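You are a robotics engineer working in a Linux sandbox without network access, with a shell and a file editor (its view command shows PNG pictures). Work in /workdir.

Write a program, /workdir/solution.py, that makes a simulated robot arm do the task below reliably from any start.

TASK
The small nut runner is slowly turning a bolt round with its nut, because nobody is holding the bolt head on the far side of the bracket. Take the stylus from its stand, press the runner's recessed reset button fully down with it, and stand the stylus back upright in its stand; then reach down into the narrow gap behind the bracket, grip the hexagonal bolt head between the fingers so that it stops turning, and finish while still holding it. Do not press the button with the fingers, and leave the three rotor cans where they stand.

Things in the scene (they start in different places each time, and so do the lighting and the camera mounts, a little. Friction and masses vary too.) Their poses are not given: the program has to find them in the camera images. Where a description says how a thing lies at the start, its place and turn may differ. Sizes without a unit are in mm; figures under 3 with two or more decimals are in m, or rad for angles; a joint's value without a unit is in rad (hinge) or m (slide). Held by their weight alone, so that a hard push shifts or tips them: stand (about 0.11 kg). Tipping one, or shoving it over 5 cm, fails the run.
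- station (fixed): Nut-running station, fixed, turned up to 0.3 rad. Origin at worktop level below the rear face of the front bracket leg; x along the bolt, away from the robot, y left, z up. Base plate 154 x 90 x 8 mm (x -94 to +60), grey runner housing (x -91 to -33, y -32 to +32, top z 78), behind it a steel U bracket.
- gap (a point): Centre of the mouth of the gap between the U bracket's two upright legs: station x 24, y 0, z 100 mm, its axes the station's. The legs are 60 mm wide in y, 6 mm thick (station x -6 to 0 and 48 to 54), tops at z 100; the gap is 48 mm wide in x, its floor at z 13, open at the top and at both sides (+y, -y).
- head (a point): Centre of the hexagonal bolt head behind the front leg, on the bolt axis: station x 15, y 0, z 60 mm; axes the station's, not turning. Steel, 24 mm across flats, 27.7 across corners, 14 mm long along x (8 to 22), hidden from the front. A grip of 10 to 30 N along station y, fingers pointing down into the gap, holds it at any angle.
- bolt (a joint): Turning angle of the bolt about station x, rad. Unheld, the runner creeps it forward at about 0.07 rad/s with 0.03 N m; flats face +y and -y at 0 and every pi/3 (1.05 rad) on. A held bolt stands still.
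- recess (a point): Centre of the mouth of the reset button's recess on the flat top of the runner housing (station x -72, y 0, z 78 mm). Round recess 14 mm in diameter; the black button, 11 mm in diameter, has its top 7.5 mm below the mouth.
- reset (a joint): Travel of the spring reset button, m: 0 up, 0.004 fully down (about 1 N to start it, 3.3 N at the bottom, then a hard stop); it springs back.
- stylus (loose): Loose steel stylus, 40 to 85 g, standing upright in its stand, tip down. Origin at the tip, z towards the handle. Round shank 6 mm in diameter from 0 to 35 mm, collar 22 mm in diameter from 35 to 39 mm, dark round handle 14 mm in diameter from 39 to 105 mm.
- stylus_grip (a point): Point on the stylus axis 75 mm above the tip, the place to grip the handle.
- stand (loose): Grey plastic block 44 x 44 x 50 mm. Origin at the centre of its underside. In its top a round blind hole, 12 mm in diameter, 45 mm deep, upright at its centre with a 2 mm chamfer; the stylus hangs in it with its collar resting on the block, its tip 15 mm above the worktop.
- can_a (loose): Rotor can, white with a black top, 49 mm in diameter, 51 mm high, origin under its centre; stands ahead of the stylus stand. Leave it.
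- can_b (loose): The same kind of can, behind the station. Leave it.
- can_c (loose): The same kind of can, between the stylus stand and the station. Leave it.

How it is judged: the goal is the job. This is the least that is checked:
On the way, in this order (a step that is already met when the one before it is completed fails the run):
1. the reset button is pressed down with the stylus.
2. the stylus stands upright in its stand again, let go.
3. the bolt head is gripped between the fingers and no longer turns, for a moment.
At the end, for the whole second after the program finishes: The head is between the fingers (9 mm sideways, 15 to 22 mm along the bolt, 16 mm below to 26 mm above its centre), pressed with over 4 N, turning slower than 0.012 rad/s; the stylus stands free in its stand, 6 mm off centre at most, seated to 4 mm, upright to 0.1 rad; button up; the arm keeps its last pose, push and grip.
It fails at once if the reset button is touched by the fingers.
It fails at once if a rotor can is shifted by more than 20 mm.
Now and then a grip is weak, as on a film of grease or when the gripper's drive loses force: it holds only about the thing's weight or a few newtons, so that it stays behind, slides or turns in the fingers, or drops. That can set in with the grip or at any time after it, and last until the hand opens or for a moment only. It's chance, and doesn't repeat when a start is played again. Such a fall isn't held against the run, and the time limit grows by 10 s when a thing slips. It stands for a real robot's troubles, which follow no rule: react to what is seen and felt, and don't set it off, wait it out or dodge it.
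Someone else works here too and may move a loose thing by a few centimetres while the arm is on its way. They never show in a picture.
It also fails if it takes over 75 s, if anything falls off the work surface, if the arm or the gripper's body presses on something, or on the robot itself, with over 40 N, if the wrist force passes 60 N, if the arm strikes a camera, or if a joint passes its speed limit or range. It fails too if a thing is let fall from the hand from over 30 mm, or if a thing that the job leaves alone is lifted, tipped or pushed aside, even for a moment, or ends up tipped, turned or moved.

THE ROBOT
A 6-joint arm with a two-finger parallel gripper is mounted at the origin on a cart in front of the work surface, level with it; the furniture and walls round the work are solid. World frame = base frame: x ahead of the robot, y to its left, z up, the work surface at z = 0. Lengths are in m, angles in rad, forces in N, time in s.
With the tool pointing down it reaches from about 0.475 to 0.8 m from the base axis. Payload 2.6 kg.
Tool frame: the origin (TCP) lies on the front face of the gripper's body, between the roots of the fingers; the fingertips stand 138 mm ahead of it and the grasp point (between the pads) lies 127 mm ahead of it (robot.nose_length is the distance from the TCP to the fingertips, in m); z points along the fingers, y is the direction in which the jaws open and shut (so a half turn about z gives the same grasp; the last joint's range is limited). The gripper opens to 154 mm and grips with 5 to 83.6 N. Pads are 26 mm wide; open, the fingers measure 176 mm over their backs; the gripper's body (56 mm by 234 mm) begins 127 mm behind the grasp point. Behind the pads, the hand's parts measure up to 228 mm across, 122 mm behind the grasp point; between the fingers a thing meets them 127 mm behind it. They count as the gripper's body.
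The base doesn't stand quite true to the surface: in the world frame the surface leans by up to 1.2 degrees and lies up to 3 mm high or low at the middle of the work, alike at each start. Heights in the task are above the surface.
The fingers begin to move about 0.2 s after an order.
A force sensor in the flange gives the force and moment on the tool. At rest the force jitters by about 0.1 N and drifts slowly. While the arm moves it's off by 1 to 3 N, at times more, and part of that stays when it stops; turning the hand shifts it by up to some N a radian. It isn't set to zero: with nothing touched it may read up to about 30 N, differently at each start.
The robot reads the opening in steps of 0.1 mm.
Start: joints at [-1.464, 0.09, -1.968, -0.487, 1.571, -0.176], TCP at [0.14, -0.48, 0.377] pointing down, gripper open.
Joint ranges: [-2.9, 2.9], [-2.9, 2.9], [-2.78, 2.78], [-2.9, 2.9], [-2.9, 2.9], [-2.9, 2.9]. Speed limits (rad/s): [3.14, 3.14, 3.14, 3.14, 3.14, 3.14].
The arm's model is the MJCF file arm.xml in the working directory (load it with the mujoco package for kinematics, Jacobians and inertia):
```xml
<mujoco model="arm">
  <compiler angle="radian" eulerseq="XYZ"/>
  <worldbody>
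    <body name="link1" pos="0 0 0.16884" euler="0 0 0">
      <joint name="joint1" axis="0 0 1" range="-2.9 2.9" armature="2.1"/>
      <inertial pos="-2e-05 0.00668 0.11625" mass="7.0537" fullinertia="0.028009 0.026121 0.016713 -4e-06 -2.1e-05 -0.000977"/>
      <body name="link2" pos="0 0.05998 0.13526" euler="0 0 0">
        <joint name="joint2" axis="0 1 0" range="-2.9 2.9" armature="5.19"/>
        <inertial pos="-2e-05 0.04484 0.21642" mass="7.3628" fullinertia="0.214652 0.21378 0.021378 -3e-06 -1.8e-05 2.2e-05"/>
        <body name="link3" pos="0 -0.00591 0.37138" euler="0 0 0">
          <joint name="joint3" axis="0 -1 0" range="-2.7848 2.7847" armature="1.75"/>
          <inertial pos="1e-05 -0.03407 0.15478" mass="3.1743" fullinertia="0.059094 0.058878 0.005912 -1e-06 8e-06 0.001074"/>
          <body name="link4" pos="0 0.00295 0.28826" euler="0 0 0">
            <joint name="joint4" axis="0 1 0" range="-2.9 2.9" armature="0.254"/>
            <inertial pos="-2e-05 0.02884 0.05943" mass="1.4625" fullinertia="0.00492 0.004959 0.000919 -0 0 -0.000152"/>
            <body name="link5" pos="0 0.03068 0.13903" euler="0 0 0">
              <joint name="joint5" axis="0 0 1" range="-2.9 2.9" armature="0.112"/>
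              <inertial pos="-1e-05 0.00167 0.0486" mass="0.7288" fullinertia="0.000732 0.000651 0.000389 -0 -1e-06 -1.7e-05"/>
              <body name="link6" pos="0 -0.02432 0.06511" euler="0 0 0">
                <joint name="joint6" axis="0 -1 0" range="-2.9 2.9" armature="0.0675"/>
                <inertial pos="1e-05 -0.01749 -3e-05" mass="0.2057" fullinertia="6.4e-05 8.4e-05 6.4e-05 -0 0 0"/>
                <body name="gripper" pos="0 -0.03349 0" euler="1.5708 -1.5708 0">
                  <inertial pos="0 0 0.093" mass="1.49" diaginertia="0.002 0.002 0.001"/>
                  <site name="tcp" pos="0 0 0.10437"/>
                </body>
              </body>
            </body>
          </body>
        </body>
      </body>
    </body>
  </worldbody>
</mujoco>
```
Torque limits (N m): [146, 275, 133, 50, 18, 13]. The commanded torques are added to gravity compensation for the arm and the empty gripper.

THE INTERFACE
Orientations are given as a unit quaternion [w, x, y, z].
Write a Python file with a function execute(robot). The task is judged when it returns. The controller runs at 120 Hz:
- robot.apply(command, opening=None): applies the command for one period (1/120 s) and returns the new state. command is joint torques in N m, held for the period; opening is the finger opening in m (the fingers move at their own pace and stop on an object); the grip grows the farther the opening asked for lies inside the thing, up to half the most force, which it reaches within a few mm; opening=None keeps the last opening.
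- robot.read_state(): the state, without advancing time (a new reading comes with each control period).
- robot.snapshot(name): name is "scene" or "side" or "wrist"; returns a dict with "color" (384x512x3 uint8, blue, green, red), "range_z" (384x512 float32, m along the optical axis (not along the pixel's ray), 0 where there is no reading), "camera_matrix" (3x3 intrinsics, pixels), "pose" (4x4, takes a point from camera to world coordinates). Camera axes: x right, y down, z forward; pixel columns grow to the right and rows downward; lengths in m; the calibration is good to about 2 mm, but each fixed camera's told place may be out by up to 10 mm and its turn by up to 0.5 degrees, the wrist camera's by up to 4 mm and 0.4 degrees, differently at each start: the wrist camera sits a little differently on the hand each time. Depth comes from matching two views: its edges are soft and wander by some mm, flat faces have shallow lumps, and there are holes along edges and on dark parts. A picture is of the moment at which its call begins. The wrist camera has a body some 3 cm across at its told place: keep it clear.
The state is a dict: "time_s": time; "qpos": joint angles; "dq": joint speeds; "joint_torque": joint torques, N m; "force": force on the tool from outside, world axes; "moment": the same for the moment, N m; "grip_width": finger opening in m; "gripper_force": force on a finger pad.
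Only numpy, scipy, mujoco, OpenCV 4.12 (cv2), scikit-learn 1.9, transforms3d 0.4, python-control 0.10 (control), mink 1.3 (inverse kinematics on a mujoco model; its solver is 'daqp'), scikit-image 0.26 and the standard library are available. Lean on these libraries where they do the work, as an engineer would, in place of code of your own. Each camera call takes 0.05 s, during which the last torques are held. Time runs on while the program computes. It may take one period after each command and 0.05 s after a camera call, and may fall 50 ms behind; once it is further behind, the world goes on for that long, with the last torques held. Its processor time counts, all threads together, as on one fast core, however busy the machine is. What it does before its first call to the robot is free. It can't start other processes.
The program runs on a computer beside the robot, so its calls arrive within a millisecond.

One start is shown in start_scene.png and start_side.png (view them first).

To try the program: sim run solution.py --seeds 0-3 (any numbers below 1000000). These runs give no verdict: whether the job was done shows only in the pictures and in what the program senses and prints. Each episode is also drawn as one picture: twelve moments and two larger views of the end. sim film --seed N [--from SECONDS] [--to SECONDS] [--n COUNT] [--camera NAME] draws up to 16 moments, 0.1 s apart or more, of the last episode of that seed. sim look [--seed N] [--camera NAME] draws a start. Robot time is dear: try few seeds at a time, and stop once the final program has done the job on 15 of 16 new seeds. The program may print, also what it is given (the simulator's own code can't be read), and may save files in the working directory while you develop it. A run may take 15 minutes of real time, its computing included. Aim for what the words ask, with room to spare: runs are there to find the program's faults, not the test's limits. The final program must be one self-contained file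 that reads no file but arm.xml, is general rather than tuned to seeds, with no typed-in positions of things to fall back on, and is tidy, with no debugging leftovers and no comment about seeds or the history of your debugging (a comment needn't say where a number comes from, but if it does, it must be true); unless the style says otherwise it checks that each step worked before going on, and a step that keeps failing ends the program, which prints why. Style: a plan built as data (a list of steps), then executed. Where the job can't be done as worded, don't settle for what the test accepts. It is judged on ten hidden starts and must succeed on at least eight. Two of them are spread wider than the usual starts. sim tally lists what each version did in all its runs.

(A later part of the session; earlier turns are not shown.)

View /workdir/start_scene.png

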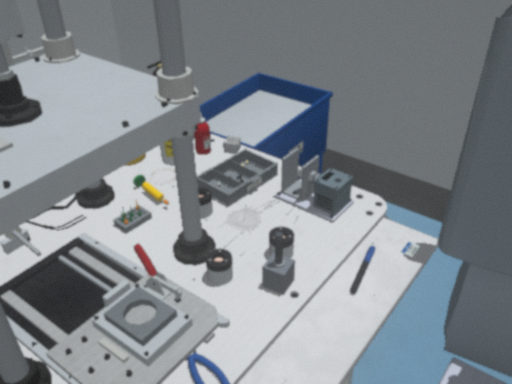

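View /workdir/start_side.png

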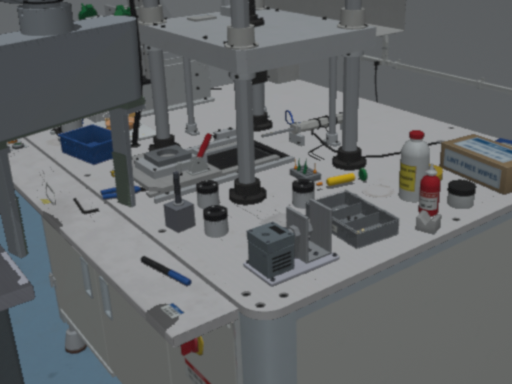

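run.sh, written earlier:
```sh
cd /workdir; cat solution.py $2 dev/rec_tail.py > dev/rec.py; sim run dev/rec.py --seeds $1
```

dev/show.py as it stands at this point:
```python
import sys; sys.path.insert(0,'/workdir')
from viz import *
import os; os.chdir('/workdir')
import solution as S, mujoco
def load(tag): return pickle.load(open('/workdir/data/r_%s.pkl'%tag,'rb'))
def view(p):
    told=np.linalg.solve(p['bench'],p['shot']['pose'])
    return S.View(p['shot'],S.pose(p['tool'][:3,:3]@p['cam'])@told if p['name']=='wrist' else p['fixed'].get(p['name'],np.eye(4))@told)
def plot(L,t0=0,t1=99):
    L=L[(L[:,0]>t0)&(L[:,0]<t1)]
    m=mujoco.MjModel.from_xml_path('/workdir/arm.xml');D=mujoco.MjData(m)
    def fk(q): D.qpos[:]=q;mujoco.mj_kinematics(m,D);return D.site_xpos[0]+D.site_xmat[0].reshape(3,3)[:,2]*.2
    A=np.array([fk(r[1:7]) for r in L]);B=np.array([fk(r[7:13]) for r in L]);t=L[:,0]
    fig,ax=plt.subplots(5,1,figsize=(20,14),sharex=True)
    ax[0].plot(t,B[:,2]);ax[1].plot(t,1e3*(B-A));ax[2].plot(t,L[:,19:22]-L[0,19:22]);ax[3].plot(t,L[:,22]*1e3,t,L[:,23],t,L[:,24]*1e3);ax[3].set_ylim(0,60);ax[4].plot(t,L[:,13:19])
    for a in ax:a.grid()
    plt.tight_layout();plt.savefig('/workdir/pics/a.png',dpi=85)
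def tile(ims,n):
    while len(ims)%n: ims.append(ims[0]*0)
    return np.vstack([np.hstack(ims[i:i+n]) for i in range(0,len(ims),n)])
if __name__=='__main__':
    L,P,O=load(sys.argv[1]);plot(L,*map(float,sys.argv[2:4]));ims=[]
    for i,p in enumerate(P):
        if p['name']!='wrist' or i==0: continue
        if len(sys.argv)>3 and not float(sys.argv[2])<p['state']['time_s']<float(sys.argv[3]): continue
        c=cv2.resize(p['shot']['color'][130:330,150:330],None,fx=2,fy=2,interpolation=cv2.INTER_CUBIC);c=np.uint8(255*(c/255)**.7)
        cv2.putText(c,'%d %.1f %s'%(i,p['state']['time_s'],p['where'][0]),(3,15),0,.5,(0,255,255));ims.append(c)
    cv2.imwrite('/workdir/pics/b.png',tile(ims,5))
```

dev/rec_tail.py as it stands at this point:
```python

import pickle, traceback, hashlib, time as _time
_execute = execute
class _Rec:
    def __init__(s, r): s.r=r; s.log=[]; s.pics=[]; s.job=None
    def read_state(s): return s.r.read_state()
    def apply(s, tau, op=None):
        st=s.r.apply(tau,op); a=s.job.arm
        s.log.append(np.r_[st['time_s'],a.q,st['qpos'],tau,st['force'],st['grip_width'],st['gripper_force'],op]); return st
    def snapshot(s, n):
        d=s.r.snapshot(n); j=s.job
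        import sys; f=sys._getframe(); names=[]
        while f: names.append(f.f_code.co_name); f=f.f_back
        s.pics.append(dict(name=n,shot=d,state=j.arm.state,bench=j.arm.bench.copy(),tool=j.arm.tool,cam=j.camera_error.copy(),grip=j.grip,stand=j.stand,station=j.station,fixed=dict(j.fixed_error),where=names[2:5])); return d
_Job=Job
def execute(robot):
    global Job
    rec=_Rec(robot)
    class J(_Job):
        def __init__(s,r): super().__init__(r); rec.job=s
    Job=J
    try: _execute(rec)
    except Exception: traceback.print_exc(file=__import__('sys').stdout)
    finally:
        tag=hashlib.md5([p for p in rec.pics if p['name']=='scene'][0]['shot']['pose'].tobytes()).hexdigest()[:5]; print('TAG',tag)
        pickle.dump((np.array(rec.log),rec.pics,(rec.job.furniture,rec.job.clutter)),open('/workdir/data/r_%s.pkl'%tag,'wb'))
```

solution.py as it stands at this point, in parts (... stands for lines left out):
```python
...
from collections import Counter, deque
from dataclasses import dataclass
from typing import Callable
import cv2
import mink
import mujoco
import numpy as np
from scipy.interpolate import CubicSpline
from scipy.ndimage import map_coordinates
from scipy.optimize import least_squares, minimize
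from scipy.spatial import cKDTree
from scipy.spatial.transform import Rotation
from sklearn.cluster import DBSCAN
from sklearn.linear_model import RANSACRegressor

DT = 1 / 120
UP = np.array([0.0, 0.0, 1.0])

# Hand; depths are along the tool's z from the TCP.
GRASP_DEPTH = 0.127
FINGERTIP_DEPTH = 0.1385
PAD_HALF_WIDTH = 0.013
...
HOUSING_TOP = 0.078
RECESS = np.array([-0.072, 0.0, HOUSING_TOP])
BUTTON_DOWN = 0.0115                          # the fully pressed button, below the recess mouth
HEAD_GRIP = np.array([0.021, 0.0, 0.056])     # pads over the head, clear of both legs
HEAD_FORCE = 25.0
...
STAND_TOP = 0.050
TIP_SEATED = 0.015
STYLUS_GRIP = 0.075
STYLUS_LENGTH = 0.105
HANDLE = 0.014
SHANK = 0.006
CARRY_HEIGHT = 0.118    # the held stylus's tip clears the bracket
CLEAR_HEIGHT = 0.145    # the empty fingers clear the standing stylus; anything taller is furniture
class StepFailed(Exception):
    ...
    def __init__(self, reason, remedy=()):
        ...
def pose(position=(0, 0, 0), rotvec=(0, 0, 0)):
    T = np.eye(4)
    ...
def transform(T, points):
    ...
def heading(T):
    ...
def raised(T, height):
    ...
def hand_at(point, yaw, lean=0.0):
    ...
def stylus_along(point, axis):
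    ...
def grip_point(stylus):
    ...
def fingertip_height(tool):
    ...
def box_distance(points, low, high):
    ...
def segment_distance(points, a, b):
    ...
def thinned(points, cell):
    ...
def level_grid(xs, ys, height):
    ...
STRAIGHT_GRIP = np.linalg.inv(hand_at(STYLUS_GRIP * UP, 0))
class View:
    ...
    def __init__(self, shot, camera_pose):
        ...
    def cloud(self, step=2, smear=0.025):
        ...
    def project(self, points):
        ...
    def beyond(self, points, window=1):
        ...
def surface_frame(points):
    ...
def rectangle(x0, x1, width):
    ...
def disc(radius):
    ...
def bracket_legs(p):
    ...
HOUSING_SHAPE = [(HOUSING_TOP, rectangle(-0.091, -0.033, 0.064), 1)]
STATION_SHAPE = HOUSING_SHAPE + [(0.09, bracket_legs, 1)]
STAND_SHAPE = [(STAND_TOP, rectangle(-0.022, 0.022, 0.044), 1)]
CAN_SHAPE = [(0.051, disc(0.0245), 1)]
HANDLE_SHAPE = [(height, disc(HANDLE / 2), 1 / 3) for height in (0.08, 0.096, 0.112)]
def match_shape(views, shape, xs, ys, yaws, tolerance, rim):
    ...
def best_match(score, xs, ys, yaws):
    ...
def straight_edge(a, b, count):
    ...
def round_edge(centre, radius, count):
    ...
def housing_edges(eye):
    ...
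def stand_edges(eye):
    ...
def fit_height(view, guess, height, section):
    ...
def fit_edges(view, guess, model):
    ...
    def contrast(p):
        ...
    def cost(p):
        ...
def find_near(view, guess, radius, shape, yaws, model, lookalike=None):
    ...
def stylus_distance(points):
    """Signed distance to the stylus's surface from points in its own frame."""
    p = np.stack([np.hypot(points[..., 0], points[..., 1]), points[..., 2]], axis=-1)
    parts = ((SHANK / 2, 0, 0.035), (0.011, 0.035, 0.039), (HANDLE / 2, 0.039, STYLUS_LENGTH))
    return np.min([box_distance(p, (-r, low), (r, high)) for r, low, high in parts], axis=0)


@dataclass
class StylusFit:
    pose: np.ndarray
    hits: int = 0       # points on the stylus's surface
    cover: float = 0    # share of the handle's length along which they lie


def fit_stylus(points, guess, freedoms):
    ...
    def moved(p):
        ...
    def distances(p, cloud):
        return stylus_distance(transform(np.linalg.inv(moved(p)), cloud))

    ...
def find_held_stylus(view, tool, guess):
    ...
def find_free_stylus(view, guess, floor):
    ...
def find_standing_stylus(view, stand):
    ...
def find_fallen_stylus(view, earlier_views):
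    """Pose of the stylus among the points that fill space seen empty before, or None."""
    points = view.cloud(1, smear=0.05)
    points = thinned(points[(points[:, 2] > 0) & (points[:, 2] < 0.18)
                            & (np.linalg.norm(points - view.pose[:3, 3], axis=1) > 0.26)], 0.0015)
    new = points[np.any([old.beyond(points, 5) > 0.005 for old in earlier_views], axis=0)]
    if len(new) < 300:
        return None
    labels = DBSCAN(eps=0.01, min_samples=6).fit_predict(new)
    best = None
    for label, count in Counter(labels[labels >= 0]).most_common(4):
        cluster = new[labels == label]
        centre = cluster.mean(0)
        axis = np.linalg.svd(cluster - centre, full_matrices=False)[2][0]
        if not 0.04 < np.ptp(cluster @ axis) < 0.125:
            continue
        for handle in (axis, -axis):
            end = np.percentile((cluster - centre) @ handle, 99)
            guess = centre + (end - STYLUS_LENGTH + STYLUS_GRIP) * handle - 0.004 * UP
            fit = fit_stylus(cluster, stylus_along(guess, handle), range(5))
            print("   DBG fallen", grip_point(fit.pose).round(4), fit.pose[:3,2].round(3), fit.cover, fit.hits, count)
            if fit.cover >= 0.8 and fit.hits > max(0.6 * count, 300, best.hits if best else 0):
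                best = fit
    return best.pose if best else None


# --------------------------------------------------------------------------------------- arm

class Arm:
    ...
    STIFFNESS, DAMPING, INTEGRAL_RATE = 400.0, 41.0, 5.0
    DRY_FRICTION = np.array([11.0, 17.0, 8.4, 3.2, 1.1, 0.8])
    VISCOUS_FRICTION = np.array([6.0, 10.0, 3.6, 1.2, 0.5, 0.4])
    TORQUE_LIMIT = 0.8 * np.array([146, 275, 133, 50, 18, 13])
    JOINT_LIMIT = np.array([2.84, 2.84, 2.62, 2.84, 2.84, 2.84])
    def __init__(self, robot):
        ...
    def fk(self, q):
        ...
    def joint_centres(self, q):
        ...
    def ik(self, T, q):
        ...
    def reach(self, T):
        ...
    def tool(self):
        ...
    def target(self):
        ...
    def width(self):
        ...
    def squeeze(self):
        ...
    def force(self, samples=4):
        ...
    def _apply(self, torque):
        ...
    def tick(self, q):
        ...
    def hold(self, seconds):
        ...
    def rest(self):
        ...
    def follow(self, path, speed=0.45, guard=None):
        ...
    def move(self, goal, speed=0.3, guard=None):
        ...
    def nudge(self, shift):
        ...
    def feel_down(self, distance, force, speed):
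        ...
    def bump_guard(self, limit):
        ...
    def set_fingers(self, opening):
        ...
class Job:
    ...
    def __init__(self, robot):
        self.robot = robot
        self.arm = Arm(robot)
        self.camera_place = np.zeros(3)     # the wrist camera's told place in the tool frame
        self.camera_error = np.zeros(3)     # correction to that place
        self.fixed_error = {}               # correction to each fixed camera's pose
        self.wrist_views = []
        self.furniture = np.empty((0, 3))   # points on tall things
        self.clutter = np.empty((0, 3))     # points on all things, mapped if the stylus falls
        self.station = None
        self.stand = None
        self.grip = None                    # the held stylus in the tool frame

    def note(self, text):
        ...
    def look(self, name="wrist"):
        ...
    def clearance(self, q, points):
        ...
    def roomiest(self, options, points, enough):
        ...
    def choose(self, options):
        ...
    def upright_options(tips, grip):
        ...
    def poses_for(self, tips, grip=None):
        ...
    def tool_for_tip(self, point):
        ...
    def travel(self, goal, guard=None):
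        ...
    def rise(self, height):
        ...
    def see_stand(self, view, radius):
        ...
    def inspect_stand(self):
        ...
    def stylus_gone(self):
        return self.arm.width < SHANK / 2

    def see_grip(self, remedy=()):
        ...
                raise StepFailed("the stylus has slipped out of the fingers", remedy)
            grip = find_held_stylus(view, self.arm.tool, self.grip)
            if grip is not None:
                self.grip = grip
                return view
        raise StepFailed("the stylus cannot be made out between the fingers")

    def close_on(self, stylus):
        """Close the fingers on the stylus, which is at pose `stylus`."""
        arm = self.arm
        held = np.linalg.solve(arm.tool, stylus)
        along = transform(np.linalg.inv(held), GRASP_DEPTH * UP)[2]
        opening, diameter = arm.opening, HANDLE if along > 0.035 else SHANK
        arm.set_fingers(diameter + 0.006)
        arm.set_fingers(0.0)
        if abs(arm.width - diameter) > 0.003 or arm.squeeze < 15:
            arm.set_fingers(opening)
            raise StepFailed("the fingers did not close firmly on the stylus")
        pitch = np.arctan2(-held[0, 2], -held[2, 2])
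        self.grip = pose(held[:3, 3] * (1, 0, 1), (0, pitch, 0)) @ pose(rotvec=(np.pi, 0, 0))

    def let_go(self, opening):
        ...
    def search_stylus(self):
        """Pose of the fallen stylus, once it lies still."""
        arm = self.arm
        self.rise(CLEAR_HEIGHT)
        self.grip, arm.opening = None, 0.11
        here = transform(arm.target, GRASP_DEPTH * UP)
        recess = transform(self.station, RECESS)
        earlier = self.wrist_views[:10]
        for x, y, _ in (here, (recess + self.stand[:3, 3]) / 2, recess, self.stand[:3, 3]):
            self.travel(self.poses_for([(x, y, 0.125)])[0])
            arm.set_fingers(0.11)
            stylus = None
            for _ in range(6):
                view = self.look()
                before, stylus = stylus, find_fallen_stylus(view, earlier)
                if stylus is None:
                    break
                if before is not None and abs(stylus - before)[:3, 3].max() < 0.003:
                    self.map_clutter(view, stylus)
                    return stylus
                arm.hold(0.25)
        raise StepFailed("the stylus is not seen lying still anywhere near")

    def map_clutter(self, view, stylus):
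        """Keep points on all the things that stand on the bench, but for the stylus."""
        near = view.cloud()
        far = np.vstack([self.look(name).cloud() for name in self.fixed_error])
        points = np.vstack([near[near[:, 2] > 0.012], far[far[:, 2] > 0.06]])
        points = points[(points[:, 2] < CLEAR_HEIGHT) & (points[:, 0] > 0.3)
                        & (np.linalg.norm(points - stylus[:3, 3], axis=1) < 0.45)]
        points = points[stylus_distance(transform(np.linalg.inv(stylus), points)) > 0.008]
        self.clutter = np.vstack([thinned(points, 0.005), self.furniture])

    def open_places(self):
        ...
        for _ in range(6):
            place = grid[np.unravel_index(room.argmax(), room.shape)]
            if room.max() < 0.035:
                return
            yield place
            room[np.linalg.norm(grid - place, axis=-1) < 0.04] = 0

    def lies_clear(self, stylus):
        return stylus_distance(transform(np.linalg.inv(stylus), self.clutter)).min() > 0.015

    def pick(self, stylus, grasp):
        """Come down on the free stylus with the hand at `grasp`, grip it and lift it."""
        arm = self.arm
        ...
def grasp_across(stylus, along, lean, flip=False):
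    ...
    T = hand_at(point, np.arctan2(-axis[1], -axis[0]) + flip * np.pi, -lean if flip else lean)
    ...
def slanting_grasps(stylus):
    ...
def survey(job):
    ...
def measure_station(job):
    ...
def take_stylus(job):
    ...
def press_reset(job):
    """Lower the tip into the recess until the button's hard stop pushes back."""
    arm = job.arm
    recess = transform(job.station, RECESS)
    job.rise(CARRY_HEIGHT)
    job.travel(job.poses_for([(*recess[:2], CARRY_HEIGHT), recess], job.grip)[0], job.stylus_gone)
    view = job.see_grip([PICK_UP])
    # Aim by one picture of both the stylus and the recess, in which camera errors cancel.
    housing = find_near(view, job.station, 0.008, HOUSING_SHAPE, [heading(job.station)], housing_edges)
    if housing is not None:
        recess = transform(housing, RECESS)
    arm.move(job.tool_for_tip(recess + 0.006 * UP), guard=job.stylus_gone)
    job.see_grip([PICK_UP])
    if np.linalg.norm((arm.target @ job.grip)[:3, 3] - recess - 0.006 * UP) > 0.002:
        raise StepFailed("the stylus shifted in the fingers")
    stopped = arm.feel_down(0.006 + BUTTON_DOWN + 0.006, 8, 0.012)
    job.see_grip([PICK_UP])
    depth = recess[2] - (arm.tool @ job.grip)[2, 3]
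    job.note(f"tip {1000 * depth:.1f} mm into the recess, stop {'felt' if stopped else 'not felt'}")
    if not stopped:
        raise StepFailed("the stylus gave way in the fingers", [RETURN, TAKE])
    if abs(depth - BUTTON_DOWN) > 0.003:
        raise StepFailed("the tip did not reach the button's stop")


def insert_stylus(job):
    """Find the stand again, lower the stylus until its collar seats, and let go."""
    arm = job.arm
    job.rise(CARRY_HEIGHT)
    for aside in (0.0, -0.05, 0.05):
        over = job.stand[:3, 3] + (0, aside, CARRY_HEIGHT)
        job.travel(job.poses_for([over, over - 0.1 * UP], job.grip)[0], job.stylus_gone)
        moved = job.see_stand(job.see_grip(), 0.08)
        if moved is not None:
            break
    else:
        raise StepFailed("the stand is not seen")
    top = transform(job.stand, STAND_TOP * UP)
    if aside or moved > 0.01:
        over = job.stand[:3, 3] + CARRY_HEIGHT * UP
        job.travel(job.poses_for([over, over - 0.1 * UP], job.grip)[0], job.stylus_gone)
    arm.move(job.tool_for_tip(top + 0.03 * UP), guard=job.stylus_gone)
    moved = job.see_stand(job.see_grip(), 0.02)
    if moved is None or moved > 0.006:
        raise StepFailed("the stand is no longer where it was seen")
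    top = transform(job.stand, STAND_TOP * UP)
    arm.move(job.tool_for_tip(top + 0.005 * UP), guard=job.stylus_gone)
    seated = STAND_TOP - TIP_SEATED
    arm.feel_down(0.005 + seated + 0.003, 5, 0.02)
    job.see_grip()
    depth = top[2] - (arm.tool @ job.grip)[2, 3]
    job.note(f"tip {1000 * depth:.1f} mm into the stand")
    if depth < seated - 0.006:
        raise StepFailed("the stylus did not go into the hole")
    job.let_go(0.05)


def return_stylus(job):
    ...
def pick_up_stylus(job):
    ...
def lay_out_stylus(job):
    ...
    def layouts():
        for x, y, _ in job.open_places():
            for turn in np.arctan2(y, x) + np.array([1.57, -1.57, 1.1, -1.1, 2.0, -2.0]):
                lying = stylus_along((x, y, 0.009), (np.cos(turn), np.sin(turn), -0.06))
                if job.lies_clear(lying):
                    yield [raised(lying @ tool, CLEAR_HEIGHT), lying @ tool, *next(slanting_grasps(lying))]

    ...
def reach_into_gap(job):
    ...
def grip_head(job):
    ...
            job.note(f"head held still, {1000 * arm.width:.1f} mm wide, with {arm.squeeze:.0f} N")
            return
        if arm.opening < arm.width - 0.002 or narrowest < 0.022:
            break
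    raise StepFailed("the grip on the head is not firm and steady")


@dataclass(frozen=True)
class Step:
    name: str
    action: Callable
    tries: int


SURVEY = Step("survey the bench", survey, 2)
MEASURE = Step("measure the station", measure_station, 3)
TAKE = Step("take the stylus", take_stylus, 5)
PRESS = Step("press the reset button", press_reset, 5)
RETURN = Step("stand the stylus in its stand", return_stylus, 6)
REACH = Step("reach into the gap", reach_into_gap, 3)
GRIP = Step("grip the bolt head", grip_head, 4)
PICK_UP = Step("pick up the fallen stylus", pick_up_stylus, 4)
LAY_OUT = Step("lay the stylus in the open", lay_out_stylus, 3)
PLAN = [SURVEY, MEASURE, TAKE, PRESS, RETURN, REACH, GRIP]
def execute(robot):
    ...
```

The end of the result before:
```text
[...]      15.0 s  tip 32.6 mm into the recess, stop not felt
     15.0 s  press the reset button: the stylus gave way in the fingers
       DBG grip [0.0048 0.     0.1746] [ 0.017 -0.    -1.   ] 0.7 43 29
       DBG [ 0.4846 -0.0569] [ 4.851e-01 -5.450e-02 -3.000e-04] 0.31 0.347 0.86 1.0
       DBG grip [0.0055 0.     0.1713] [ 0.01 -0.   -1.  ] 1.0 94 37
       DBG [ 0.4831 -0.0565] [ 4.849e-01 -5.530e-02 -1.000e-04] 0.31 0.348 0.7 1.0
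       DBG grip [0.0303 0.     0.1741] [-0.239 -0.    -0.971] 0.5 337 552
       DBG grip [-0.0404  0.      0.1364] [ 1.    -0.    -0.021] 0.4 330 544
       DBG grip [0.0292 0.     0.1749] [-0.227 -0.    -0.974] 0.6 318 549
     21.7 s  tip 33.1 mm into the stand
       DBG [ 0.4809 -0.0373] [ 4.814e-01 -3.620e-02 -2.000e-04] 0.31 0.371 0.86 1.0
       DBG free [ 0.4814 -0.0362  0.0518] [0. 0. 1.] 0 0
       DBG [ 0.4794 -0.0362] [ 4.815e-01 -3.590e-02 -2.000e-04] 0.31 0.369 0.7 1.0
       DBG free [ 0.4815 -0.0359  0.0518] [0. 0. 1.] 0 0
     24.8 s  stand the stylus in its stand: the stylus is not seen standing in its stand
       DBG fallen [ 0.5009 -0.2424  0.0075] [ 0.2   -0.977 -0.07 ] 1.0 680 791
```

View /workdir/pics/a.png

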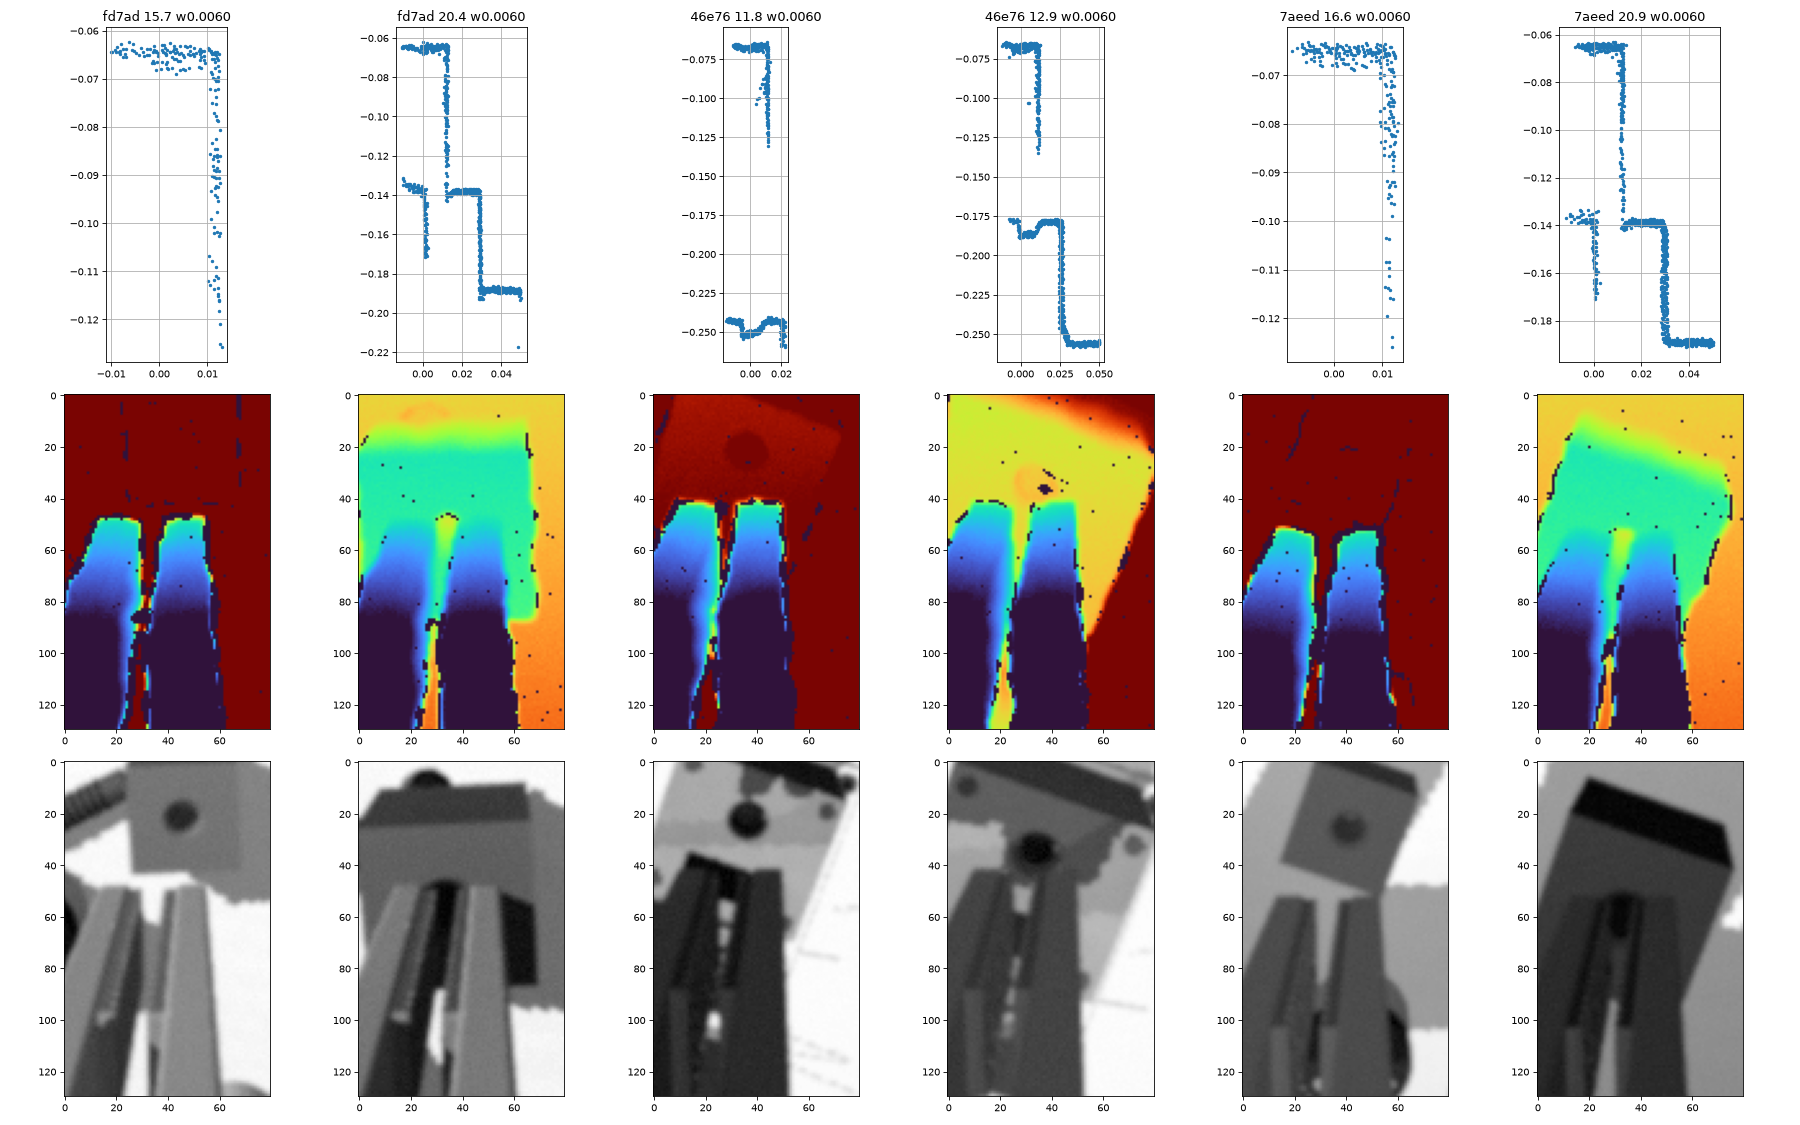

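```bash
cd /workdir; sed -n "/^seed 23:/,/TAG/p" data/log2.txt | sed -n '/press the reset button: done/,$p' | head -16;  sed -n "/^seed 25:/,/TAG/p" data/log2.txt | sed -n '/ 34.5 s/,$p' | head -30; sed -n "/^seed 27:/,/TAG/p" data/log2.txt | sed -n '/ 26.7 s/,/ 55.4/p' | grep -v 'fallen.* 0\.[0-7] '; cd dev; python show.py 42287 26 40; cp ../pics/a.png ../pics/c.png;  python show.py eb24d 14 22; python - <<'E'
import cv2,numpy as np
a=cv2.imread('/workdir/pics/a.png');c=cv2.imread('/workdir/pics/c.png');f=cv2.imread('/workdir/pics/'+sorted(__import__('glob').glob('/workdir/pics/film_*_25.png'))[-1].split('/')[-1])
cv2.imwrite('/workdir/pics/a.png',np.hstack([cv2.resize(a,(1000,900)),cv2.resize(c,(1000,900))]));cv2.imwrite('/workdir/pics/b.png',f)
E
```

View /workdir/pics/a.png

View /workdir/pics/b.png

```text
     14.1 s  press the reset button: done
       DBG room 0.069 (array([ 0.,  0., -1.]), np.float64(-2.94))
       DBG grip [0.0184 0.     0.1671] [-0.007 -0.    -1.   ] 0.8 109 58
       DBG [ 0.5112 -0.0981] [ 5.137e-01 -9.850e-02 -2.000e-04] 0.0 0.126 0.74 1.0
       DBG grip [0.0184 0.     0.1665] [-0.006 -0.    -1.   ] 1.0 399 447
       DBG [ 0.5117 -0.0985] [ 5.136e-01 -9.870e-02 -1.000e-04] 0.0 0.128 0.76 1.0
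       DBG grip [0.0208 0.     0.1747] [-0.017 -0.    -1.   ] 0.9 915 561
     19.7 s  tip 35.0 mm into the stand
       DBG room 0.068 (array([-0.,  0., -1.]), np.float64(-2.94))
       DBG [ 0.5116 -0.0987] [ 5.137e-01 -9.870e-02 -1.000e-04] 0.0 0.125 0.79 1.0
       DBG free [ 0.5145 -0.1013  0.0517] [-0.008 -0.007  1.   ] 1.0 540
     22.2 s  stylus 2.7 mm off centre, -0.3 mm above its seat, tilted 0.01 rad
     22.2 s  stand the stylus in its stand: done
       DBG room 0.038 (array([ 0.05,  0.35, -0.94]), np.float64(-0.14))
     27.0 s  reach into the gap: done
     33.7 s  head held still, 26.6 mm wide, with 23 N
     34.5 s  stand the stylus in its stand: the stylus is not seen standing in its stand
       DBG room 0.085 (array([-0.,  0., -1.]), np.float64(-2.94))
       DBG room 0.112 (array([-0.,  0., -1.]), np.float64(-2.94))
       DBG room 0.171 (array([-0.,  0., -1.]), np.float64(-2.94))
       DBG room 0.075 (array([-0.,  0., -1.]), np.float64(-2.94))
       DBG fallen [ 0.5151 -0.1386  0.0437] [ 1.    -0.017 -0.022] 0.9 300 868
       DBG fallen [ 0.5186 -0.1393  0.0434] [-0.999  0.032  0.024] 0.9 299 868
     40.3 s  pick up the fallen stylus: the stylus is not seen lying still anywhere near
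       DBG room 0.075 (array([-0.,  0., -1.]), np.float64(-2.94))
       DBG fallen [ 0.5147 -0.138   0.0435] [ 1.    -0.023  0.006] 0.9 319 879
       DBG fallen [ 0.5186 -0.138   0.0437] [-1.     0.014 -0.007] 0.9 315 879
       DBG room 0.112 (array([-0.,  0., -1.]), np.float64(-2.94))
       DBG room 0.171 (array([-0.,  0., -1.]), np.float64(-2.94))
       DBG room 0.075 (array([-0.,  0., -1.]), np.float64(-2.94))
       DBG fallen [ 0.5137 -0.1387  0.0435] [ 1.     0.025 -0.014] 0.9 310 854
       DBG fallen [ 0.5176 -0.1389  0.0435] [-0.999 -0.039 -0.006] 0.9 309 854
     45.8 s  pick up the fallen stylus: the stylus is not seen lying still anywhere near
       DBG room 0.075 (array([-0.,  0., -1.]), np.float64(-2.94))
       DBG fallen [ 0.5166 -0.1373  0.0434] [ 1.    -0.022 -0.02 ] 0.9 292 877
       DBG fallen [ 0.5185 -0.1381  0.0434] [-0.998 -0.062  0.009] 0.9 314 877
       DBG fallen [ 0.4769 -0.1662  0.0089] [ 0.181  0.983 -0.019] 1.0 461 876
       DBG fallen [ 0.4705 -0.2084  0.0081] [-0.096 -0.994 -0.059] 1.0 788 876
       DBG fallen [ 0.5139 -0.1391  0.0435] [1.    0.017 0.003] 0.9 308 874
       DBG fallen [ 0.5185 -0.138   0.0435] [-0.998 -0.066 -0.011] 0.9 309 874
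       DBG room 0.112 (array([-0.,  0., -1.]), np.float64(-2.94))
       DBG room 0.171 (array([-0.,  0., -1.]), np.float64(-2.94))
       DBG room 0.075 (array([-0.,  0., -1.]), np.float64(-2.94))
       DBG fallen [ 0.4769 -0.165   0.0087] [ 0.195  0.981 -0.018] 1.0 472 890
       DBG fallen [ 0.4708 -0.2085  0.008 ] [-0.102 -0.993 -0.057] 1.0 753 890
       DBG fallen [ 0.5133 -0.1394  0.0435] [0.999 0.044 0.008] 0.9 301 860
     26.7 s  pick up the fallen stylus: there is no room for a slanting grip on the stylus
       DBG room 0.106 (array([-0.,  0., -1.]), np.float64(-2.94))
       DBG fallen [ 0.5011 -0.2431  0.0073] [ 0.208 -0.976 -0.066] 1.0 687 811
       DBG fallen [ 0.4924 -0.2055  0.0072] [-0.25   0.967 -0.054] 1.0 449 811
       DBG fallen [ 0.5015 -0.246   0.0071] [ 0.188 -0.98  -0.066] 1.0 737 815
       DBG fallen [ 0.4915 -0.2066  0.0085] [-0.296  0.955 -0.009] 1.0 412 815
       DBG room 0.024 (array([ 0.,  0., -1.]), np.float64(1.76))
       DBG free [ 0.4934 -0.2091  0.0106] [ 0.203 -0.978 -0.057] 1.0 2917
       DBG room 0.049 (array([ 0.,  0., -1.]), np.float64(0.97))
     37.3 s  lay the stylus in the open: the stylus has slipped out of the fingers
       DBG room 0.118 (array([-0.,  0., -1.]), np.float64(-2.94))
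       DBG fallen [ 0.5015 -0.245   0.0079] [ 0.174 -0.982 -0.079] 1.0 695 842
       DBG fallen [ 0.4915 -0.2062  0.0087] [-0.291  0.957 -0.02 ] 1.0 450 842
       DBG fallen [ 0.5012 -0.245   0.0079] [ 0.153 -0.987 -0.058] 1.0 643 768
       DBG fallen [ 0.4919 -0.2055  0.0091] [-0.288  0.957  0.005] 1.0 412 768
       DBG room 0.025 (array([ 0.,  0., -1.]), np.float64(1.72))
       DBG free [ 0.4939 -0.2085  0.0108] [ 0.186 -0.981 -0.06 ] 1.0 2836
       DBG room 0.045 (array([ 0.,  0., -1.]), np.float64(0.97))
     55.4 s  lay the stylus in the open: done
```

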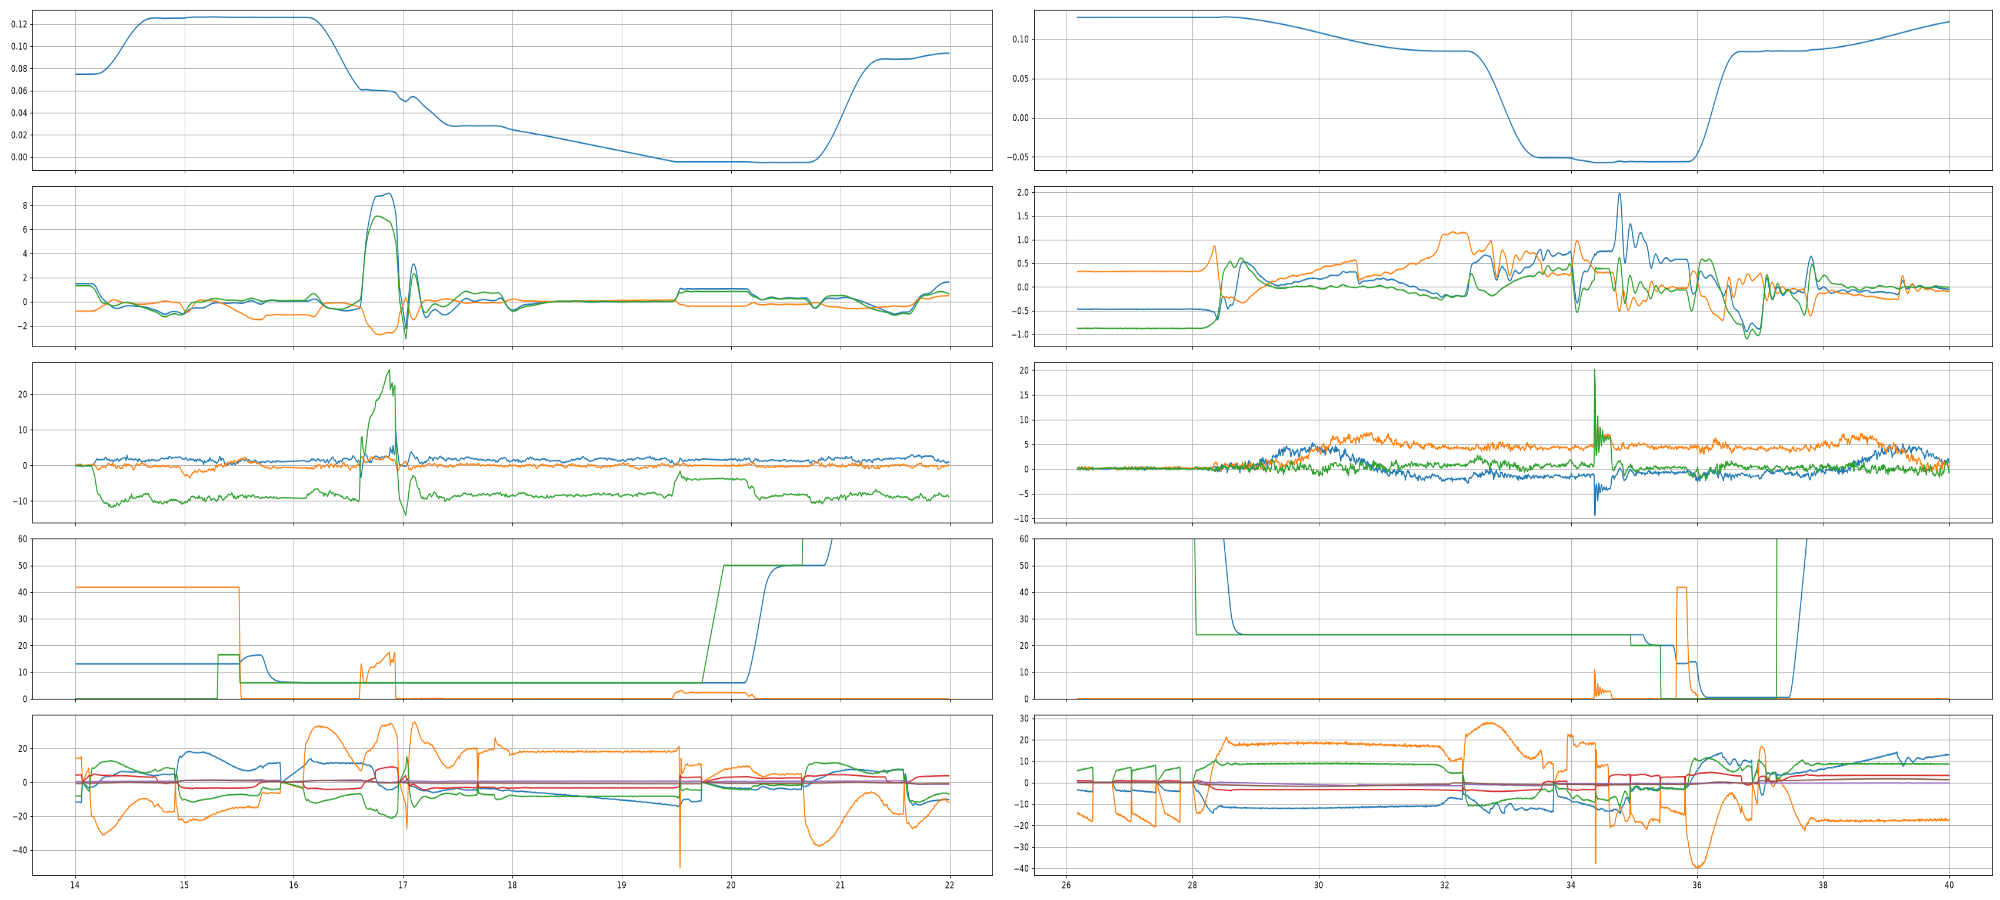

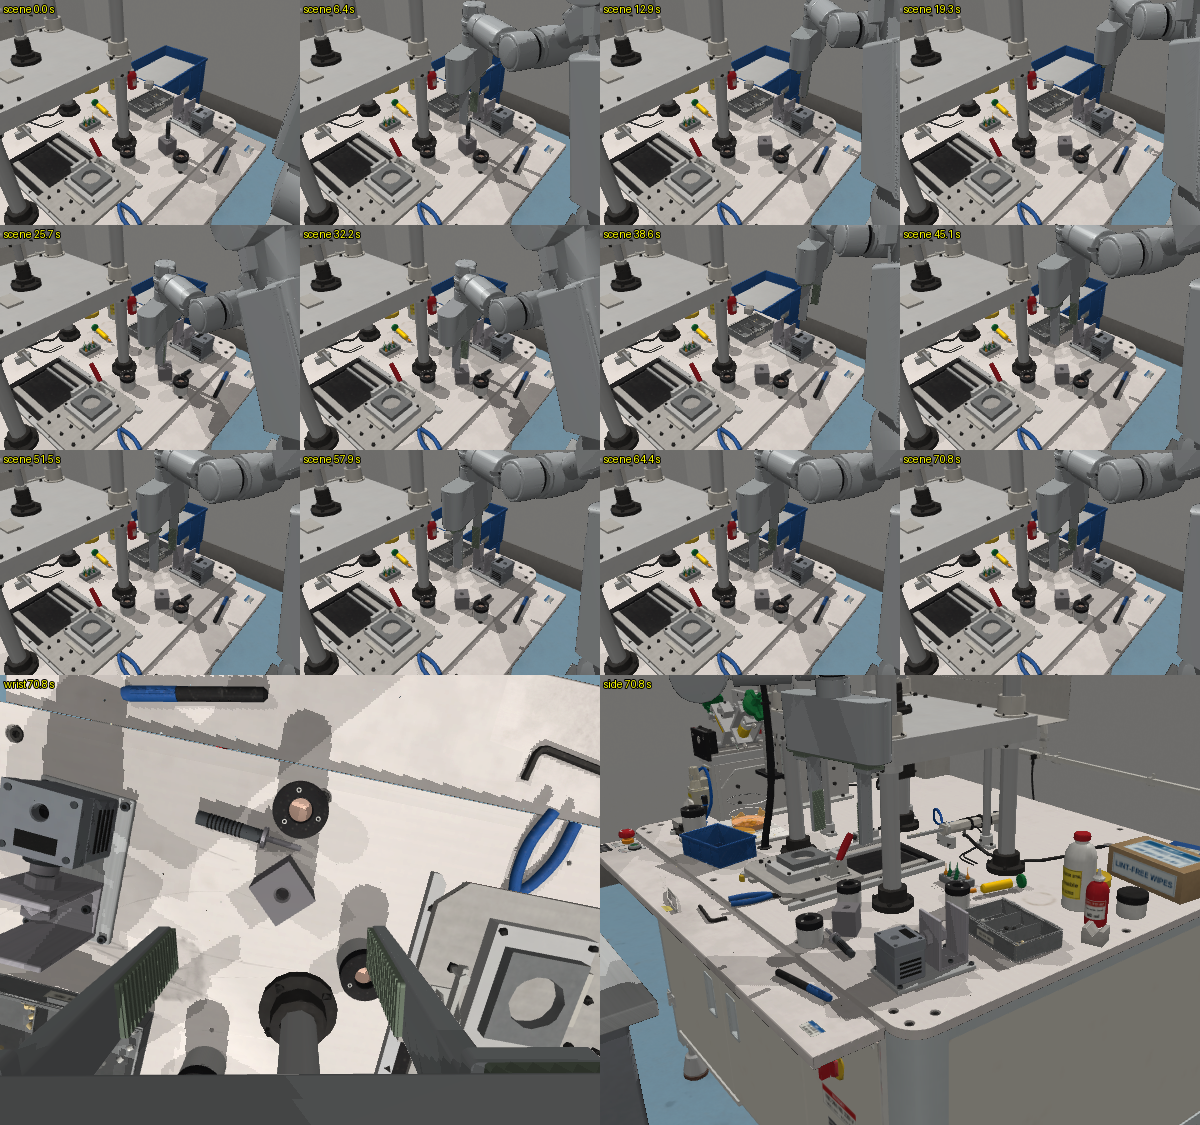

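```bash
cd /workdir; cat > dev/edit6.py <<'E'
s=open('solution.py').read()
def between(a,b,new):
    global s
    i=s.index(a);j=s.index(b,i) if b else len(s);s=s[:i]+new+s[j:]
def rep(a,b):
    global s
    assert a in s,a
    s=s.replace(a,b)
rep("from sklearn.cluster","from skimage.measure import LineModelND, ransac\nfrom sklearn.cluster")
between("    labels = DBSCAN","    return best.pose if best",'''    labels = DBSCAN(eps=0.01, min_samples=6).fit_predict(new)
    best = None
    for label, count in Counter(labels[labels >= 0]).most_common(3):
        if count < 300:
            break
        cluster = new[labels == label]
        on_line = cluster[ransac(cluster, LineModelND, 2, 0.008, max_trials=60, rng=0)[1]]
        centre = on_line.mean(0)
        axis = np.linalg.svd(on_line - centre, full_matrices=False)[2][0]
        for handle in (axis, -axis):
            guesses = [stylus_along(centre + slide * handle - 0.004 * UP, handle)
                       for slide in np.arange(-0.03, 0.05, 0.005)]
            guess = max(guesses, key=lambda T: np.sum(abs(stylus_gaps(T, on_line)) < 0.002))
            fit = fit_stylus(cluster, guess, range(5))
            # Beside a real stylus there is air; a fit into the face of something else has none.
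            beside = np.sum((abs(stylus_gaps(fit.pose, cluster)) < 0.006))
            print("   DBG fallen", grip_point(fit.pose).round(4), fit.pose[:3,2].round(3), fit.cover, fit.hits, beside, count)
            if fit.cover >= 0.8 and fit.hits > max(0.7 * beside, 300, best.hits if best else 0):
                best = fit
''')
rep('''@dataclass
class StylusFit''','''def stylus_gaps(stylus, points):
    """Signed distance from points to the surface of the stylus at pose `stylus`."""
    return stylus_distance(transform(np.linalg.inv(stylus), points))


@dataclass
class StylusFit''')
rep("np.sum((abs(stylus_gaps(fit.pose, cluster)) < 0.006))","np.sum(abs(stylus_gaps(fit.pose, cluster)) < 0.006)")
rep("return stylus_distance(transform(np.linalg.inv(moved(p)), cloud))","return stylus_gaps(moved(p), cloud)")
rep("points[stylus_distance(transform(np.linalg.inv(stylus), points)) > 0.008]","points[stylus_gaps(stylus, points) > 0.008]")
between("    def lies_clear","    def pick(","")
rep("if job.lies_clear(lying):","if stylus_gaps(lying, job.clutter).min() > 0.015:")
rep("return self.arm.width < SHANK / 2","return self.arm.width < self.gripped_width - 0.003")
rep('''the held stylus in the tool frame
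''','''the held stylus in the tool frame
        self.gripped_width = HANDLE
''')
rep('''        pitch = np.arctan2(-held''','''        self.gripped_width = arm.width
        pitch = np.arctan2(-held''')
rep('''    def close_on''','''    def lower_tip(self, point, remedy=()):
        """Bring the held stylus's tip to `point`; then take a view and update the grip from it."""
        bumped = self.arm.bump_guard(10)
        arrived = self.arm.move(self.tool_for_tip(point), 0.2, lambda: self.stylus_gone() or bumped())
        view = self.see_grip(remedy)
        if not arrived:
            raise StepFailed("the stylus met something on its way down")
        return view

    def close_on''')
rep('''    arm.move(job.tool_for_tip(recess + 0.006 * UP), guard=job.stylus_gone)
    job.see_grip([PICK_UP])
''','''    job.lower_tip(recess + 0.006 * UP, [PICK_UP])
''')
rep('''    arm.move(job.tool_for_tip(top + 0.03 * UP), guard=job.stylus_gone)
    moved = job.see_stand(job.see_grip(), 0.02)
''','''    moved = job.see_stand(job.lower_tip(top + 0.03 * UP), 0.02)
''')
rep('''    arm.move(job.tool_for_tip(top + 0.005 * UP), guard=job.stylus_gone)
''','''    job.lower_tip(top + 0.005 * UP)
    if np.linalg.norm((arm.target @ job.grip)[:3, 3] - top - 0.005 * UP) > 0.002:
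        raise StepFailed("the stylus shifted in the fingers")
''')
between("        here = transform(arm.target","            stylus = None\n",'''        recess, stand = transform(self.station, RECESS), self.stand[:3, 3]
        earlier = self.wrist_views[:10]
        for spot in (None, (recess + stand) / 2, recess, stand):
            if spot is not None:
                self.travel(self.poses_for([(*spot[:2], 0.125)])[0])
            arm.set_fingers(0.11)
''')
open('solution.py','w').write(s)
E
python dev/edit6.py
cat > dev/drop_tail.py <<'E'

# test harness: mimics troubles by overriding the finger order
import os
_apply0=Arm._apply;_travel=Job.travel;_st=dict(n=0,at=None)
def _trav(self,goal,guard=None):
    if guard is not None and self.grip is not None:
        _st['n']+=1
        k=int(abs(self.station[0,3])*1e5) if 'k' not in _st else _st['k'];_st['k']=k
        if _st['n']==1+k%2 and 'done' not in _st: _st['at']=self.arm.state['time_s']+0.1+0.7*((k//2)%10)/10;_st['done']=1;print('HARNESS',MODE,_st['at'])
    return _travel(self,goal,guard)
def _ap(self,tau):
    keep=self.opening
    if _st['at'] is not None:
        d=self.state['time_s']-_st['at']
        if MODE=='drop' and 0<d<.25: self.opening=0.0165
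        if MODE=='slide' and 0<d<.045+.0084*(_st['k']%3): self.opening=0.0146
        if MODE=='weak' and d>0:
            if keep>0.02: _st['at']=None
            else: self.opening=0.0139
    _apply0(self,tau);self.opening=keep
Arm._apply=_ap;Job.travel=_trav
E
for m in drop slide weak; do (cat dev/drop_tail.py; echo "MODE='$m'") > dev/${m}_t.py; done
sed -i "s/        pickle.dump((np.array(rec.log),rec.pics,/        pickle.dump((np.array(rec.log),rec.pics[:55],/" dev/rec_tail.py; rm data/r_05c96.pkl
sh dev/run.sh 20,24,25,26 dev/drop_t.py > data/log3.txt; sh dev/run.sh 28,29 dev/slide_t.py >> data/log3.txt;  sh dev/run.sh 30,31 dev/weak_t.py >> data/log3.txt; grep -v -e 'DBG' -e printed -e drawn -e survey -e measure data/log3.txt
```

```text
seed 20: ran (27.72 s, 0.35 s of it while the program computed)
  peaks (forces smoothed over 0.04 s; joint_speed as a share of its limit): {'wrist_N': 14.2, 'joint_speed': 0.73}
      9.9 s  take the stylus: done
     13.8 s  tip 11.4 mm into the recess, stop felt
     13.8 s  press the reset button: done
    HARNESS drop 15.24
     15.8 s  stand the stylus in its stand: the stylus has slipped out of the fingers
     16.5 s  stylus 1.3 mm off centre, -0.2 mm above its seat, tilted 0.01 rad
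     16.5 s  stand the stylus in its stand: done
     20.9 s  reach into the gap: done
     26.4 s  head held still, 24.6 mm wide, with 23 N
     26.4 s  grip the bolt head: done
    TAG fd7ad
seed 24: ran (46.27 s, 2.33 s of it while the program computed)
  peaks (forces smoothed over 0.04 s; joint_speed as a share of its limit): {'wrist_N': 7.27, 'joint_speed': 0.73}
     10.2 s  take the stylus: done
     14.7 s  tip 11.9 mm into the recess, stop felt
     14.7 s  press the reset button: done
    HARNESS drop 16.1683
     17.1 s  stand the stylus in its stand: the stylus has slipped out of the fingers
     17.8 s  stand the stylus in its stand: the stylus is not seen standing in its stand
     27.6 s  pick up the fallen stylus: done
     33.5 s  tip 0.8 mm into the stand
     33.5 s  stand the stylus in its stand: the stylus did not go into the hole
     37.1 s  tip -3.5 mm into the stand
     37.1 s  stand the stylus in its stand: the stylus did not go into the hole
     41.0 s  tip 0.8 mm into the stand
     41.0 s  stand the stylus in its stand: the stylus did not go into the hole
     44.8 s  tip -3.2 mm into the stand
     44.8 s  stand the stylus in its stand: the stylus did not go into the hole
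     44.8 s  giving up: could not stand the stylus in its stand in 6 tries
    TAG 46e76
seed 25: ran (47.93 s, 0.52 s of it while the program computed)
  peaks (forces smoothed over 0.04 s; joint_speed as a share of its limit): {'wrist_N': 15.33, 'joint_speed': 0.73}
      9.8 s  take the stylus: done
    HARNESS drop 10.4267
     11.0 s  press the reset button: the stylus has slipped out of the fingers
     21.0 s  pick up the fallen stylus: done
     27.0 s  tip 11.6 mm into the recess, stop felt
     27.0 s  press the reset button: done
     33.1 s  tip 34.2 mm into the stand
     36.6 s  stylus 1.0 mm off centre, -0.1 mm above its seat, tilted 0.01 rad
     36.6 s  stand the stylus in its stand: done
     41.2 s  reach into the gap: done
     46.6 s  head held still, 26.0 mm wide, with 23 N
     46.6 s  grip the bolt head: done
    TAG 05c96
seed 26: stopped at 31.69 s: the force at the wrist passed 60 N (31.69 s, 0.64 s of it while the program computed)
  peaks (forces smoothed over 0.04 s; joint_speed as a share of its limit): {'wrist_N': 65.55, 'joint_speed': 0.73}
     10.0 s  take the stylus: done
     14.2 s  tip 11.3 mm into the recess, stop felt
     14.2 s  press the reset button: done
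    HARNESS drop 15.611699999999999
     16.5 s  stand the stylus in its stand: the stylus has slipped out of the fingers
     17.2 s  stand the stylus in its stand: the stylus is not seen standing in its stand
     18.6 s  pick up the fallen stylus: there is no room for a slanting grip on the stylus
    TAG 7aeed
4 run
seed 28: ran (33.58 s, 0.5 s of it while the program computed)
  peaks (forces smoothed over 0.04 s; joint_speed as a share of its limit): {'wrist_N': 13.7, 'joint_speed': 0.73}
      9.9 s  take the stylus: done
     13.7 s  tip 11.1 mm into the recess, stop felt
     13.7 s  press the reset button: done
    HARNESS slide 15.0367
     19.8 s  tip 34.5 mm into the stand
     21.9 s  stylus 1.3 mm off centre, -0.2 mm above its seat, tilted 0.01 rad
     21.9 s  stand the stylus in its stand: done
     26.7 s  reach into the gap: done
     32.3 s  head held still, 25.5 mm wide, with 23 N
     32.3 s  grip the bolt head: done
    TAG 840f2
seed 29: ran (34.37 s, 0.5 s of it while the program computed)
  peaks (forces smoothed over 0.04 s; joint_speed as a share of its limit): {'wrist_N': 11.87, 'joint_speed': 0.73}
      9.9 s  take the stylus: done
    HARNESS slide 10.3917
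     14.1 s  tip 12.1 mm into the recess, stop felt
     14.1 s  press the reset button: done
     20.3 s  tip 35.4 mm into the stand
     22.4 s  stylus 0.4 mm off centre, -0.6 mm above its seat, tilted 0.01 rad
     22.4 s  stand the stylus in its stand: done
     27.0 s  reach into the gap: done
     33.1 s  head held still, 26.1 mm wide, with 23 N
     33.1 s  grip the bolt head: done
    TAG 5e444
2 run
seed 30: ran (32.85 s, 0.51 s of it while the program computed)
  peaks (forces smoothed over 0.04 s; joint_speed as a share of its limit): {'wrist_N': 14.05, 'joint_speed': 0.73}
      9.8 s  take the stylus: done
     13.7 s  tip 12.1 mm into the recess, stop felt
     13.7 s  press the reset button: done
    HARNESS weak 14.6417
     19.7 s  tip 35.2 mm into the stand
     21.8 s  stylus 0.9 mm off centre, -0.8 mm above its seat, tilted 0.02 rad
     21.8 s  stand the stylus in its stand: done
     26.1 s  reach into the gap: done
     31.6 s  head held still, 26.0 mm wide, with 23 N
     31.6 s  grip the bolt head: done
    TAG 108e3
seed 31: ran (37.3 s, 0.52 s of it while the program computed)
  peaks (forces smoothed over 0.04 s; joint_speed as a share of its limit): {'wrist_N': 17.79, 'joint_speed': 0.73}
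     10.2 s  take the stylus: done
     14.8 s  tip 12.2 mm into the recess, stop felt
     14.8 s  press the reset button: done
    HARNESS weak 15.89
     21.4 s  tip 35.4 mm into the stand
     23.5 s  stylus 1.7 mm off centre, -0.5 mm above its seat, tilted 0.01 rad
     23.5 s  stand the stylus in its stand: done
     28.6 s  reach into the gap: done
     36.0 s  head held still, 25.4 mm wide, with 23 N
     36.0 s  grip the bolt head: done
    TAG 3022a
2 run
```

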